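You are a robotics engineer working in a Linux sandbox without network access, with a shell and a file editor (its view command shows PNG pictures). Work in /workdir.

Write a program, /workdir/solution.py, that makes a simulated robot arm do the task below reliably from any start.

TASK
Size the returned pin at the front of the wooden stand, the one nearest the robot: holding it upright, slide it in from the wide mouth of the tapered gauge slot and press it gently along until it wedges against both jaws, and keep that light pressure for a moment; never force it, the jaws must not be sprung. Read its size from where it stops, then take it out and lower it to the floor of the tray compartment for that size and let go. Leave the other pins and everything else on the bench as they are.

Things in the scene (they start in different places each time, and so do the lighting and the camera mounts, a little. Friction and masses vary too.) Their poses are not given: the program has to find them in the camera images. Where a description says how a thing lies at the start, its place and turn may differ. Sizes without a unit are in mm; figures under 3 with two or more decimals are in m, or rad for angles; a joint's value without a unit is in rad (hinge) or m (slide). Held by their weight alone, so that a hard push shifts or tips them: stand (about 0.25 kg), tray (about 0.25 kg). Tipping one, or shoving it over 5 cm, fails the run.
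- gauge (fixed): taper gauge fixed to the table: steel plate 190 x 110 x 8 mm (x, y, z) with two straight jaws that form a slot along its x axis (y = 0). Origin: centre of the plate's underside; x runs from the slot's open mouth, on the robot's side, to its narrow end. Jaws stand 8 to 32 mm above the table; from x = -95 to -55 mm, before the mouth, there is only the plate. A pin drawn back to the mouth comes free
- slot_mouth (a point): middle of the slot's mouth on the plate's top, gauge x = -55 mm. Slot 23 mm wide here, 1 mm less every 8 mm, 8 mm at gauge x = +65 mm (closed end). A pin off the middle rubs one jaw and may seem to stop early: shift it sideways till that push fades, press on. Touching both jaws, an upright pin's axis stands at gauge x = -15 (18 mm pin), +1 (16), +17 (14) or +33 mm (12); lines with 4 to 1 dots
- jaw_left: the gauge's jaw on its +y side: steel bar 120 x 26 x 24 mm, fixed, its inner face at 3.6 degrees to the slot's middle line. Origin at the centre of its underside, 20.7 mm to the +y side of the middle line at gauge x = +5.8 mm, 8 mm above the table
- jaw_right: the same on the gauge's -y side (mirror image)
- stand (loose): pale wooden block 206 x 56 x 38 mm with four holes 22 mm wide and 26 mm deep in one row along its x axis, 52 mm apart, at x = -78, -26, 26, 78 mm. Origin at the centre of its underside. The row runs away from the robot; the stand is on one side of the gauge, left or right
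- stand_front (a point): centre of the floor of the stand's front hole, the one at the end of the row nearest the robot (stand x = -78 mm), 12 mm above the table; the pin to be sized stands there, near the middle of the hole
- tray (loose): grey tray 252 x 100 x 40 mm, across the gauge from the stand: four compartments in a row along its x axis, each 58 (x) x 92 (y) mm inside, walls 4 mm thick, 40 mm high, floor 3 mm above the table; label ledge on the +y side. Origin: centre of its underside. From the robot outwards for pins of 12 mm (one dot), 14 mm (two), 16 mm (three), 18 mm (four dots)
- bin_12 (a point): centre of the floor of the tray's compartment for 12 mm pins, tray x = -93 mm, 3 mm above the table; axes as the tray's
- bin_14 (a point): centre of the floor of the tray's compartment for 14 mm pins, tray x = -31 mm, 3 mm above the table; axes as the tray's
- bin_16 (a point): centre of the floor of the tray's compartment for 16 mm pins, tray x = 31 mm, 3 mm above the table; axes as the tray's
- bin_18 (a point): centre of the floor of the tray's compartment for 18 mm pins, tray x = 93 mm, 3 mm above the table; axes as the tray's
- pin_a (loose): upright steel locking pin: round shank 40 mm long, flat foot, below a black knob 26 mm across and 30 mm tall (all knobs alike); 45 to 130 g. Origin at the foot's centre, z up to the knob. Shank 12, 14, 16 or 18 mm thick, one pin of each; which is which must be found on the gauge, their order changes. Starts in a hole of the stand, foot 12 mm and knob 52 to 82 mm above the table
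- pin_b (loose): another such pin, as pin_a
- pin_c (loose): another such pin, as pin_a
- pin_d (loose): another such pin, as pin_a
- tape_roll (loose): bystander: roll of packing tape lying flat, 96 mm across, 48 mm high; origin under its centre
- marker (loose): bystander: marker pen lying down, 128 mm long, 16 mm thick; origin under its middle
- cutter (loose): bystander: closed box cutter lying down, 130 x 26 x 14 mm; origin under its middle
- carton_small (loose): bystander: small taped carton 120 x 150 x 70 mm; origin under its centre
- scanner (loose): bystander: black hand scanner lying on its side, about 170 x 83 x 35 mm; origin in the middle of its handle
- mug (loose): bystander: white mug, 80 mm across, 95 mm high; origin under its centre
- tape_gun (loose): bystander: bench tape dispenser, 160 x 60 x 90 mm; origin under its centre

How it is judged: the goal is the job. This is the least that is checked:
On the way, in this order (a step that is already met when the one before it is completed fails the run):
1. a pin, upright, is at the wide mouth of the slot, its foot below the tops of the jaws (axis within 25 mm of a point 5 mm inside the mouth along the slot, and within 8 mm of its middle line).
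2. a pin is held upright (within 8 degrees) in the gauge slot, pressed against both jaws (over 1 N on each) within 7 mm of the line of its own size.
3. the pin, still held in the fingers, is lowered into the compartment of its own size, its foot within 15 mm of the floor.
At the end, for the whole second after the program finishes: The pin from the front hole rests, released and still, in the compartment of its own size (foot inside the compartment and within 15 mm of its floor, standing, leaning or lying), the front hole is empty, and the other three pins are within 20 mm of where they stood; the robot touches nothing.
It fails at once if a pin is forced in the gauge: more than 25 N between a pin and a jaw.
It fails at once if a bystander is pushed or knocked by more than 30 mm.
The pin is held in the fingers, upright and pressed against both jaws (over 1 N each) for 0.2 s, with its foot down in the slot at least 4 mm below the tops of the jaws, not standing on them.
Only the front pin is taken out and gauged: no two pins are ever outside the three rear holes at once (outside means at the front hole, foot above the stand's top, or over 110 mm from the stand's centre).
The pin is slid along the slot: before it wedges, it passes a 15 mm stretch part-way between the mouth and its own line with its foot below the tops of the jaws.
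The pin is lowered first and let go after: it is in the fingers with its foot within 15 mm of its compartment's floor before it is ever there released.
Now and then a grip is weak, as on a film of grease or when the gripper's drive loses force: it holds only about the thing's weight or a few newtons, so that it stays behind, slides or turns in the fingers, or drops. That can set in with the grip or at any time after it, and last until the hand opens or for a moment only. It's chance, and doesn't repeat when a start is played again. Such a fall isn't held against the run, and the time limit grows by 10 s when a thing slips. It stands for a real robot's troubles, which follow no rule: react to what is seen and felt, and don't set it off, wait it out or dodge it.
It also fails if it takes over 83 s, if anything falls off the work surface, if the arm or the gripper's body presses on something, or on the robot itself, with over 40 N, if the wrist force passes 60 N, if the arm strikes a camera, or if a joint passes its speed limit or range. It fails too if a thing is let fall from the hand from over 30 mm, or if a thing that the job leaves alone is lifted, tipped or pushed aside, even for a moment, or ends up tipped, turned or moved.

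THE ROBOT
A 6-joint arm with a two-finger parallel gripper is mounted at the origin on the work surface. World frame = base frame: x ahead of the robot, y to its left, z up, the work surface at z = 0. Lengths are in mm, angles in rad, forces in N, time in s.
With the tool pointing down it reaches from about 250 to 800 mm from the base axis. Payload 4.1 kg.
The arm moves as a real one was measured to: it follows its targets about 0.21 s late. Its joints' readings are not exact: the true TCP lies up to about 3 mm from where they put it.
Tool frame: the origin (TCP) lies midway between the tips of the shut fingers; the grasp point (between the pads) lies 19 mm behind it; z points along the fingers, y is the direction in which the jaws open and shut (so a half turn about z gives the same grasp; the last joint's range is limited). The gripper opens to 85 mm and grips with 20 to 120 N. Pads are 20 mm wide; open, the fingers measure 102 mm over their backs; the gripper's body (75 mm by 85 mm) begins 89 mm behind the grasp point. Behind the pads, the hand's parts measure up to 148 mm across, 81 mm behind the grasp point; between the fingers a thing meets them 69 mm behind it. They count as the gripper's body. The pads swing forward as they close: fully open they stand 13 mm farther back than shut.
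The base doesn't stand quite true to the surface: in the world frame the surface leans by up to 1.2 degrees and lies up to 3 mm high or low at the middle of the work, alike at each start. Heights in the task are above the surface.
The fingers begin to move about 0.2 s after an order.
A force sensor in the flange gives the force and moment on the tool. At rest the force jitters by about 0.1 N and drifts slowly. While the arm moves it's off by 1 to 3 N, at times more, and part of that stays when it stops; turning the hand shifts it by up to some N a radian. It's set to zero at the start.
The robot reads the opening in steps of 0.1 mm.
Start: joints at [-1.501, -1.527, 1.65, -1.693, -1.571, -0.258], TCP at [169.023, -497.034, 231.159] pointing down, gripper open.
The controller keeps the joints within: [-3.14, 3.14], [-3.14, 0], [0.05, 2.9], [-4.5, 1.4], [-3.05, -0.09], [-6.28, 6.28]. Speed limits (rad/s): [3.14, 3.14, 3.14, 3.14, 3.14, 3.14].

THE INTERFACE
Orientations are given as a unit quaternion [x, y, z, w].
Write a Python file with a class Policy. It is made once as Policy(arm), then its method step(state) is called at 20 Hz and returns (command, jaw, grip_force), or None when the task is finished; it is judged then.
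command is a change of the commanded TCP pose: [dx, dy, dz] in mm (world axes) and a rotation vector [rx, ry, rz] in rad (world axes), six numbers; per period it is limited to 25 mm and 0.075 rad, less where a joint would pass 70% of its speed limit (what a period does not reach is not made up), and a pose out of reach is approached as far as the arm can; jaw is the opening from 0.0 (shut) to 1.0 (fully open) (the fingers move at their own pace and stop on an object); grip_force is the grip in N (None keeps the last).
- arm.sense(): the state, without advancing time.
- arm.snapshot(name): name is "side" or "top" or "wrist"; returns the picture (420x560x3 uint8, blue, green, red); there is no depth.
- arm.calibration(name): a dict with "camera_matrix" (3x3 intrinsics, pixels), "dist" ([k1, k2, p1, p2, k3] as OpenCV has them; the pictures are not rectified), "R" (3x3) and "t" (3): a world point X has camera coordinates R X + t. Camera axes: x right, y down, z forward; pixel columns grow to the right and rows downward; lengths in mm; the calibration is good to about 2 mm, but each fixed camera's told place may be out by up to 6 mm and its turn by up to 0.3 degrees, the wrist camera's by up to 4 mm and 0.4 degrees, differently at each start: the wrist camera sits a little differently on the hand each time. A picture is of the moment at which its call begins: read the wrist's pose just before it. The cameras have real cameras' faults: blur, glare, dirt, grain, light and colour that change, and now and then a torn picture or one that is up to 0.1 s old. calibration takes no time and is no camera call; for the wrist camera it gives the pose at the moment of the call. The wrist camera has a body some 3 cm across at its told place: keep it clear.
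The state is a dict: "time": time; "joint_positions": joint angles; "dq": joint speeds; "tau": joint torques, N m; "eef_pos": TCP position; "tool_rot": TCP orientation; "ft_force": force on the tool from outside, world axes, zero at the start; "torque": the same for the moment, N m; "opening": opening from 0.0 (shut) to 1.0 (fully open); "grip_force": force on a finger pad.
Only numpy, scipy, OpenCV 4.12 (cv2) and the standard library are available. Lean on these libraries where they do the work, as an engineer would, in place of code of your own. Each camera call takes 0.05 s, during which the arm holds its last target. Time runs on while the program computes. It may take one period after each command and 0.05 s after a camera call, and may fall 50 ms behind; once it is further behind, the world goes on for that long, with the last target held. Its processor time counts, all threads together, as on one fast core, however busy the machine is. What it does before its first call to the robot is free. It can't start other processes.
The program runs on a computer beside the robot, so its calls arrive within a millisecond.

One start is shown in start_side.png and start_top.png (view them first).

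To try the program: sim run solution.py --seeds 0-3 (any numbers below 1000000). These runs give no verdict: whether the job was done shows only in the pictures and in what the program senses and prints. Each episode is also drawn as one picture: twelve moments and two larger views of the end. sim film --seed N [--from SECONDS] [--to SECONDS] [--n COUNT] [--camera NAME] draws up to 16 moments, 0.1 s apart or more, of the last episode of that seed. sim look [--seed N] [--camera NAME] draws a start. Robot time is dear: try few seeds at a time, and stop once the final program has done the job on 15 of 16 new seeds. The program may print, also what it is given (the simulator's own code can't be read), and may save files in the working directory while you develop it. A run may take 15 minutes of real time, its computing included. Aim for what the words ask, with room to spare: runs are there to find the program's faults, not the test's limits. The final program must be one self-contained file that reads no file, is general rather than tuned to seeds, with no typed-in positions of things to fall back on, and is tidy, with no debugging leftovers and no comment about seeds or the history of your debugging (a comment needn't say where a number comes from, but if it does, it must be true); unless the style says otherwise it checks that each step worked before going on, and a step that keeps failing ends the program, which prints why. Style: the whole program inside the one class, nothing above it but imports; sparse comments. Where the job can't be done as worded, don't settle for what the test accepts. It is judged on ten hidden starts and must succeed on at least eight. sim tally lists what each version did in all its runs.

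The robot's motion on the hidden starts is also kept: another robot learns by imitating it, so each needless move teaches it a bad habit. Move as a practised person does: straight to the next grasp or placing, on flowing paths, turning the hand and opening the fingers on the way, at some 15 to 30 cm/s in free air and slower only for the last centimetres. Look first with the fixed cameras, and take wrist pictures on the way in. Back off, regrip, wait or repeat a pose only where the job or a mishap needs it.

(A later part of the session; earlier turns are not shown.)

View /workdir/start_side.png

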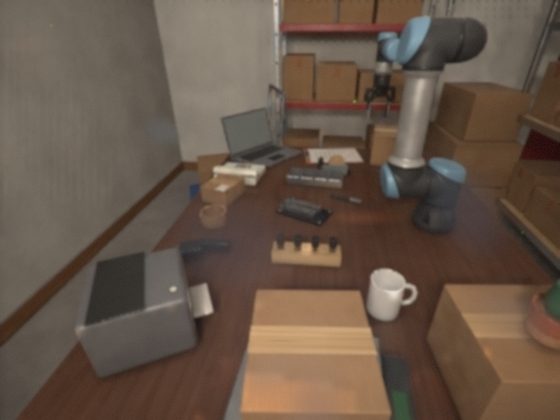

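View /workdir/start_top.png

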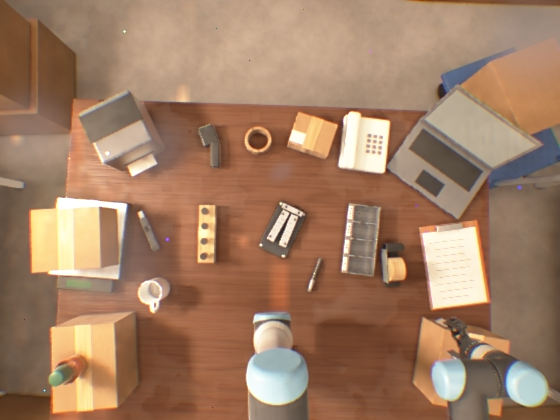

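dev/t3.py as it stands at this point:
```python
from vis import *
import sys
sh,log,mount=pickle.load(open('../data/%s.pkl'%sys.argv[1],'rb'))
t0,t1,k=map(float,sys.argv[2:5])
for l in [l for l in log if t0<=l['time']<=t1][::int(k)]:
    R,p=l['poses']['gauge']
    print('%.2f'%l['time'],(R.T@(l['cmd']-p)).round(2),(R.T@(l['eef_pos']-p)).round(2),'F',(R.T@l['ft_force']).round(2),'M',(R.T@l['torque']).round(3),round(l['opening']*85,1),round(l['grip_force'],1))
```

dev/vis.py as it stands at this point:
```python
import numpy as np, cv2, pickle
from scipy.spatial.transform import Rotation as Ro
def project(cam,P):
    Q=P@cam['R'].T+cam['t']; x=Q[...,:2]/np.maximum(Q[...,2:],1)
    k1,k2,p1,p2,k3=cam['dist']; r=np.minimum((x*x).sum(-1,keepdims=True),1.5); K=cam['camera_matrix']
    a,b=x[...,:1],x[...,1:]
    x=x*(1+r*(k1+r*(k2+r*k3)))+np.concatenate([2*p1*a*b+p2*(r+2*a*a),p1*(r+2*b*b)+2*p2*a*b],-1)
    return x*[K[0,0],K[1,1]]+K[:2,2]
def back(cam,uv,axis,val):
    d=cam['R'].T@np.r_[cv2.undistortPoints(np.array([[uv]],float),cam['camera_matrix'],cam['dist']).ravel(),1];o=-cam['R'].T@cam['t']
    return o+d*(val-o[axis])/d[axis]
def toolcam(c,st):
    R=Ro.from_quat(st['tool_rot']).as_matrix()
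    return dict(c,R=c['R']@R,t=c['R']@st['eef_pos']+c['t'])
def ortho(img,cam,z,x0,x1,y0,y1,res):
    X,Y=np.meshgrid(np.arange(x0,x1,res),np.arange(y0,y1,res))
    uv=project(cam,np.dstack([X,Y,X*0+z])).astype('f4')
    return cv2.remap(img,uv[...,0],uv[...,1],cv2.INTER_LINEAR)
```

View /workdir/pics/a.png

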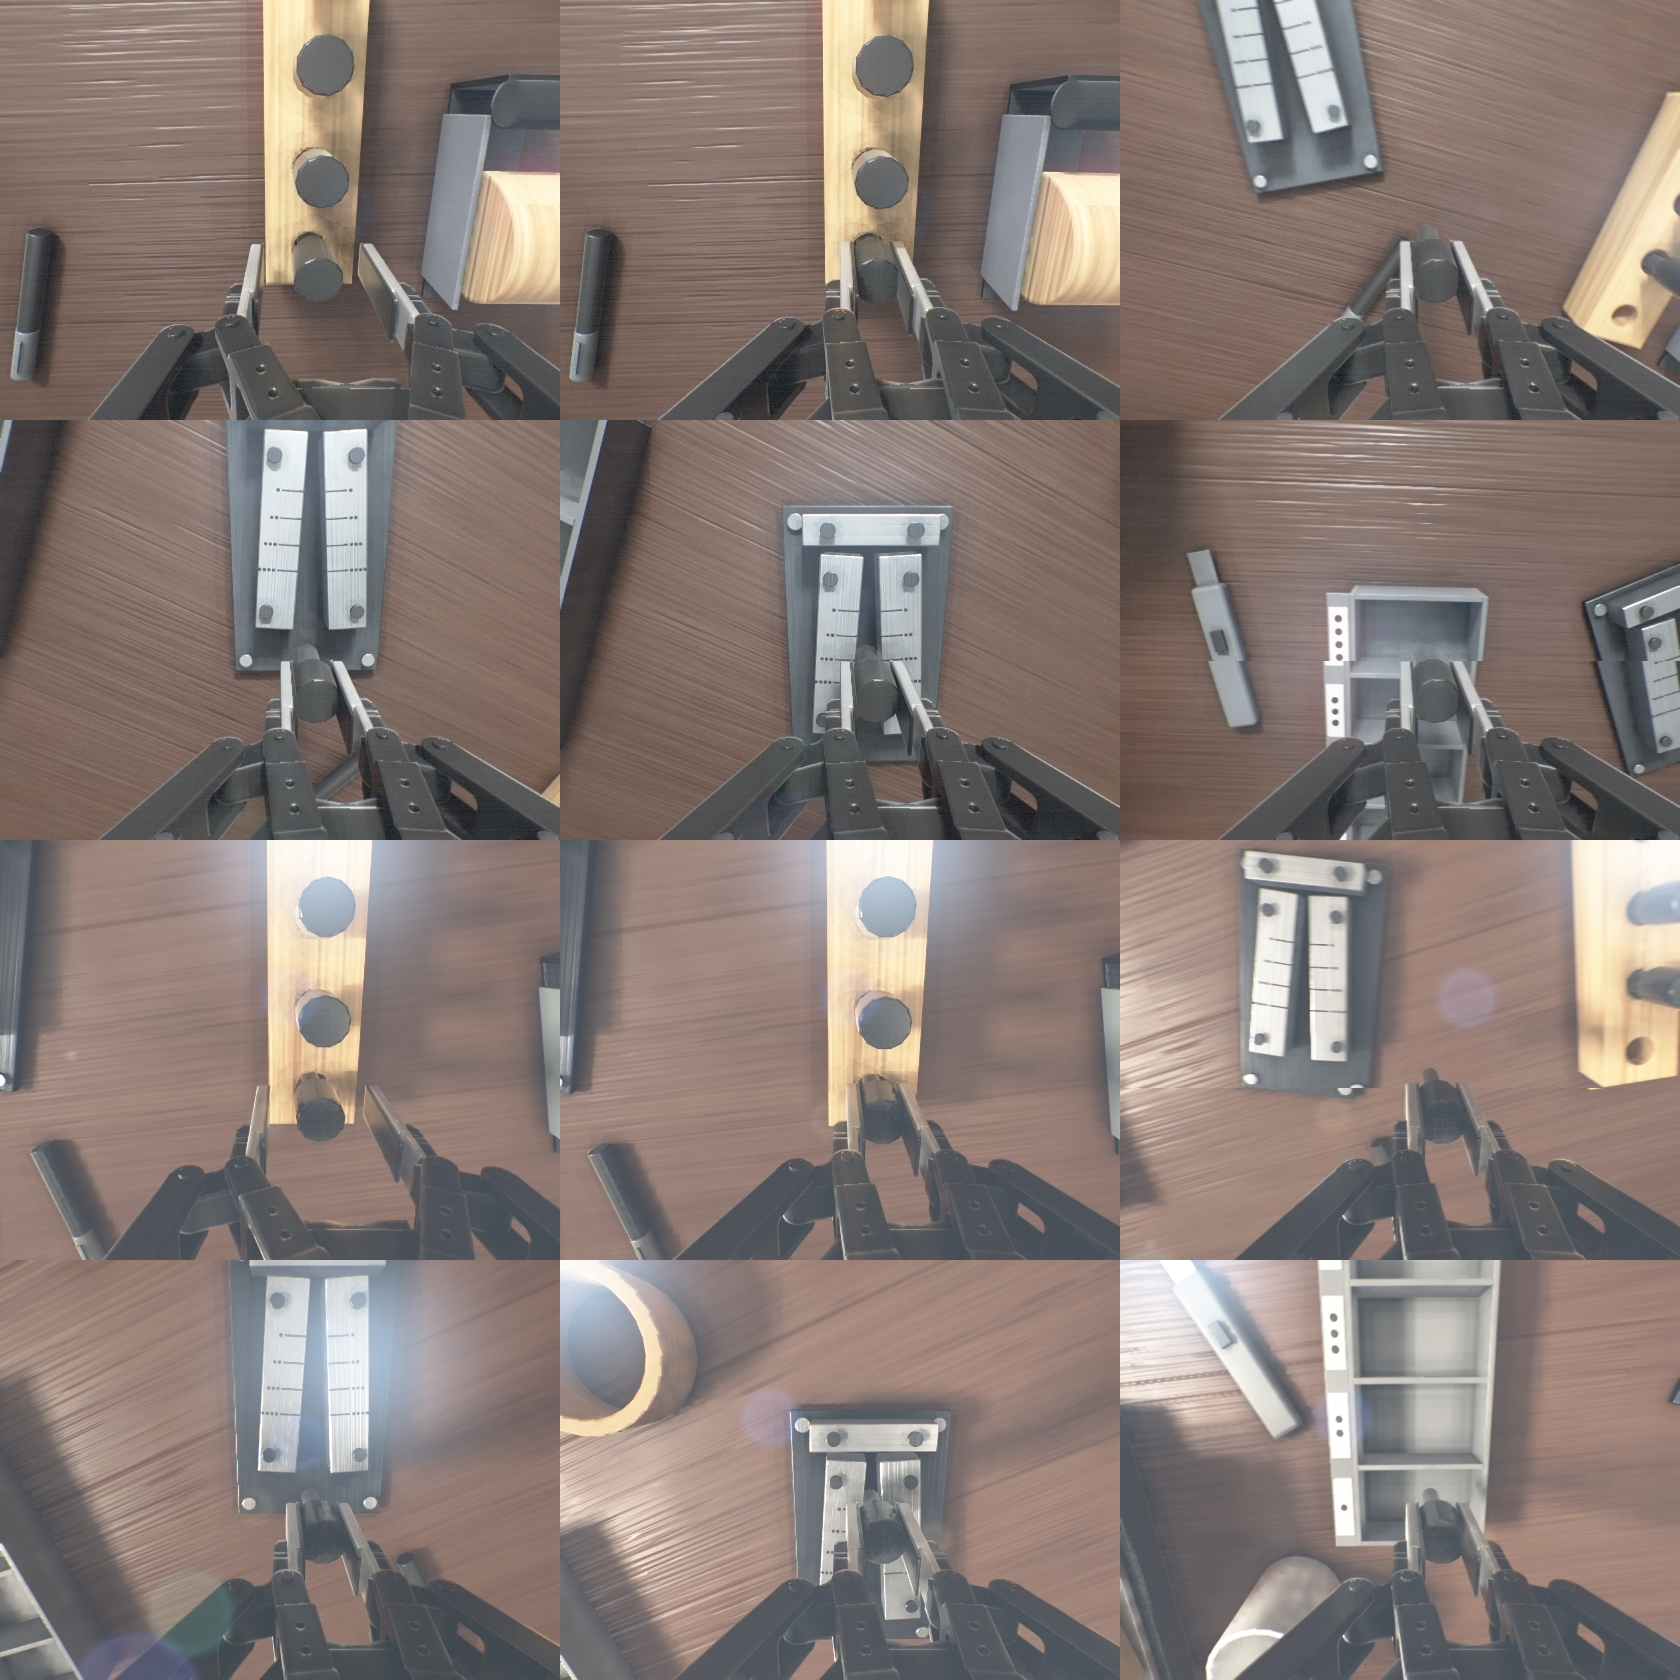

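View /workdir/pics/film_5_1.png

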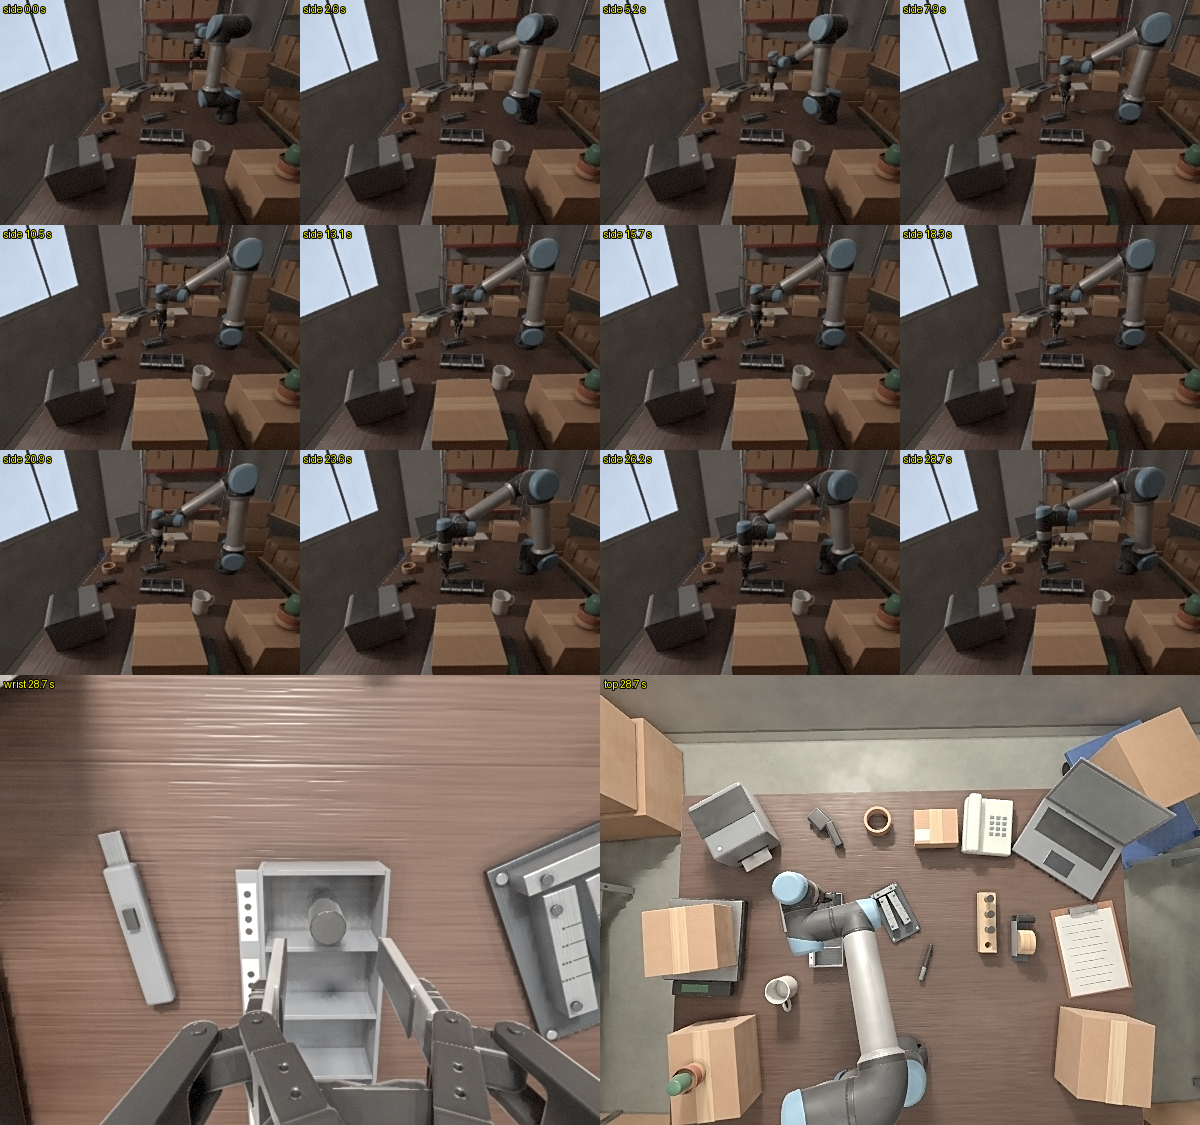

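```bash
cd /workdir/dev; python3 t3.py a_177456 3.9 5.4 3;python3 t3.py a_177456 26.5 31 3; python3 -c "
from vis import *
ims=[]
for f in ('a_179332','a_177456'):
  sh,log,m=pickle.load(open('../data/%s.pkl'%f,'rb'))
  w=[s for s in sh if s[0]=='wrist']
  for t in (5,6.6,7.5,8.17,8.32,16 if f=='a_179332' else 29):
    im=min(w,key=lambda s:abs(s[1]['time']-t+.05))[3]; ims.append(cv2.resize(im[200:320,280:360],None,fx=4,fy=4,interpolation=cv2.INTER_CUBIC))
  if f=='a_179332': b=np.hstack([min(w,key=lambda s:abs(s[1]['time']-t+.05))[3] for t in (8.17,8.32,22.3)])
cv2.imwrite('../pics/a.png',np.vstack([np.hstack(ims[i:i+6]) for i in (0,6)]))
cv2.imwrite('../pics/b.png',b)
"
```

View /workdir/pics/a.png

View /workdir/pics/b.png

```text
3.91 [ -22.62 -265.16   49.86] [ -22.62 -265.14   51.13] F [-1.2   2.44  0.63] M [-0.036 -0.006 -0.008] 55.3 0.0
4.11 [ -22.5  -265.21   49.9 ] [ -22.62 -265.17   50.1 ] F [-0.5   2.34  0.7 ] M [-0.002  0.001 -0.002] 55.3 0.0
4.26 [ -22.54 -265.2    49.88] [ -22.55 -265.18   49.96] F [-0.54  1.96  0.88] M [-0.024 -0.009 -0.001] 55.3 0.0
4.41 [ -22.54 -265.2    49.88] [ -22.53 -265.25   49.93] F [-0.34  2.27  1.02] M [-0.044 -0.012  0.005] 41.9 0.0
4.56 [ -22.54 -265.2    49.88] [ -22.24 -265.16   50.28] F [-2.6   3.8   9.95] M [ 0.464  0.718 -0.019] 22.0 69.3
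4.71 [ -22.54 -265.2    49.88] [ -22.3  -265.17   50.26] F [-2.33  3.7   8.71] M [ 0.426  0.592 -0.016] 22.0 68.9
4.86 [ -22.54 -265.2    49.88] [ -22.33 -265.18   50.27] F [-1.99  3.85  8.59] M [0.41  0.596 0.   ] 22.0 68.9
5.01 [ -22.54 -265.2    49.88] [ -22.29 -265.2    50.3 ] F [-2.06  3.67  8.65] M [0.414 0.592 0.013] 22.0 68.9
5.21 [ -22.54 -265.2    50.93] [ -22.3  -265.16   50.32] F [-2.18  3.62  8.89] M [ 0.411  0.588 -0.017] 22.0 68.9
5.36 [ -22.54 -265.2    62.18] [ -22.53 -265.17   50.56] F [-1.12  2.22  0.46] M [-0.04  -0.011 -0.032] 21.9 68.8
26.51 [26. -0. 53.] [ 2.492e+01 -5.000e-02  5.294e+01] F [-0.67  1.1  -1.15] M [-0.008 -0.002 -0.009] 21.9 68.8
26.66 [26.6 -0.  53. ] [ 2.553e+01 -5.000e-02  5.298e+01] F [-0.83  0.26 -0.93] M [-0.001 -0.006 -0.038] 21.9 68.8
26.81 [27.2 -0.  53. ] [2.615e+01 1.000e-02 5.298e+01] F [-1.07  0.14 -0.21] M [-0.01   0.016 -0.009] 21.9 68.8
26.96 [27.8 -0.  53. ] [ 2.671e+01 -3.000e-02  5.298e+01] F [-1.12  0.68 -0.45] M [-0.005 -0.016 -0.016] 21.9 68.8
27.11 [28.4 -0.  53. ] [27.34 -0.06 52.95] F [-1.09  0.88 -0.65] M [ 0.054  0.019 -0.014] 21.9 68.8
27.26 [29. -0. 53.] [2.790e+01 1.000e-02 5.293e+01] F [-1.26  1.42 -0.43] M [ 0.089  0.046 -0.028] 21.9 68.8
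27.41 [29.6 -0.  53. ] [2.852e+01 3.000e-02 5.297e+01] F [-1.29  1.3  -0.28] M [ 0.133  0.093 -0.028] 21.9 68.8
27.56 [30.2 -0.  53. ] [2.910e+01 2.000e-02 5.296e+01] F [-1.14  1.13 -0.53] M [ 0.195  0.132 -0.009] 21.9 68.8
27.71 [30.8 -0.  53. ] [2.970e+01 5.000e-02 5.293e+01] F [-1.1   2.39 -0.2 ] M [ 0.222  0.161 -0.01 ] 21.9 68.9
27.86 [31.4 -0.  53. ] [30.25  0.12 52.95] F [-1.24  2.47 -0.38] M [0.292 0.184 0.003] 21.9 68.9
28.01 [32. -0. 53.] [30.83  0.1  52.93] F [-1.13  3.04 -0.51] M [ 0.347  0.229 -0.01 ] 21.9 68.9
28.16 [32.6 -0.  53. ] [31.41  0.14 52.9 ] F [-1.23  3.29 -0.72] M [ 0.4    0.258 -0.003] 21.9 68.9
28.31 [33.2 -0.  53. ] [32.01  0.17 52.95] F [-1.79  2.96 -0.54] M [ 0.495  0.312 -0.015] 21.9 68.9
28.46 [33.8 -0.  53. ] [32.57  0.2  52.92] F [-1.12  3.36 -0.46] M [ 0.512  0.337 -0.001] 21.9 68.9
28.61 [34.4 -0.  53. ] [33.15  0.26 52.91] F [-1.4   3.54 -0.59] M [0.571 0.392 0.003] 21.9 68.9
28.76 [35. -0. 53.] [33.74  0.28 52.89] F [-1.33  3.7  -0.23] M [0.64  0.453 0.001] 21.9 68.9
28.91 [35.6 -0.  53. ] [34.28  0.26 52.87] F [-2.21  3.95  0.45] M [ 0.613  0.666 -0.019] 21.9 68.9
29.06 [36.2 -0.  53. ] [34.78  0.27 52.84] F [-3.13  3.67  0.22] M [0.653 0.935 0.007] 21.9 68.9
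29.21 [36.8 -0.  53. ] [35.25  0.3  52.77] F [-4.07  2.87  0.79] M [ 0.609  1.294 -0.007] 21.9 68.9
29.36 [37. -0. 53.] [35.71  0.28 52.72] F [-5.85  3.24  1.02] M [0.595 1.675 0.009] 21.9 68.8
29.51 [37. -0. 53.] [36.1   0.27 52.71] F [-6.91  2.87  1.84] M [ 0.571  1.923 -0.018] 21.9 68.9
29.66 [37. -0. 53.] [36.16  0.31 52.72] F [-7.05  2.85  1.87] M [0.553 1.994 0.006] 21.9 68.9
29.81 [37. -0. 53.] [36.22  0.29 52.72] F [-7.25  2.87  1.99] M [ 0.541  2.059 -0.017] 21.9 68.9
29.96 [37. -0. 53.] [36.23  0.31 52.69] F [-7.36  2.52  1.93] M [ 0.541  2.062 -0.02 ] 21.9 68.9
30.11 [37. -0. 53.] [36.21  0.31 52.69] F [-7.39  2.69  1.91] M [ 5.340e-01  2.079e+00 -1.000e-03] 21.9 68.9
30.26 [37. -0. 53.] [36.21  0.29 52.68] F [-7.36  2.87  1.82] M [ 0.537  2.048 -0.006] 21.9 68.9
30.46 [37.    0.09 53.  ] [36.2   0.31 52.68] F [-7.57  2.59  1.86] M [ 0.509  2.068 -0.02 ] 21.9 68.9
30.61 [37.    0.18 53.  ] [36.26  0.37 52.76] F [-7.31  2.69  1.78] M [ 0.505  2.045 -0.015] 21.9 68.9
30.76 [37.    0.21 53.  ] [36.18  0.42 52.66] F [-7.3   2.6   1.91] M [ 0.453  2.1   -0.016] 21.9 68.9
30.91 [37.    0.12 53.  ] [36.2   0.45 52.68] F [-7.32  2.07  1.9 ] M [ 0.37   2.106 -0.015] 21.9 68.9
```

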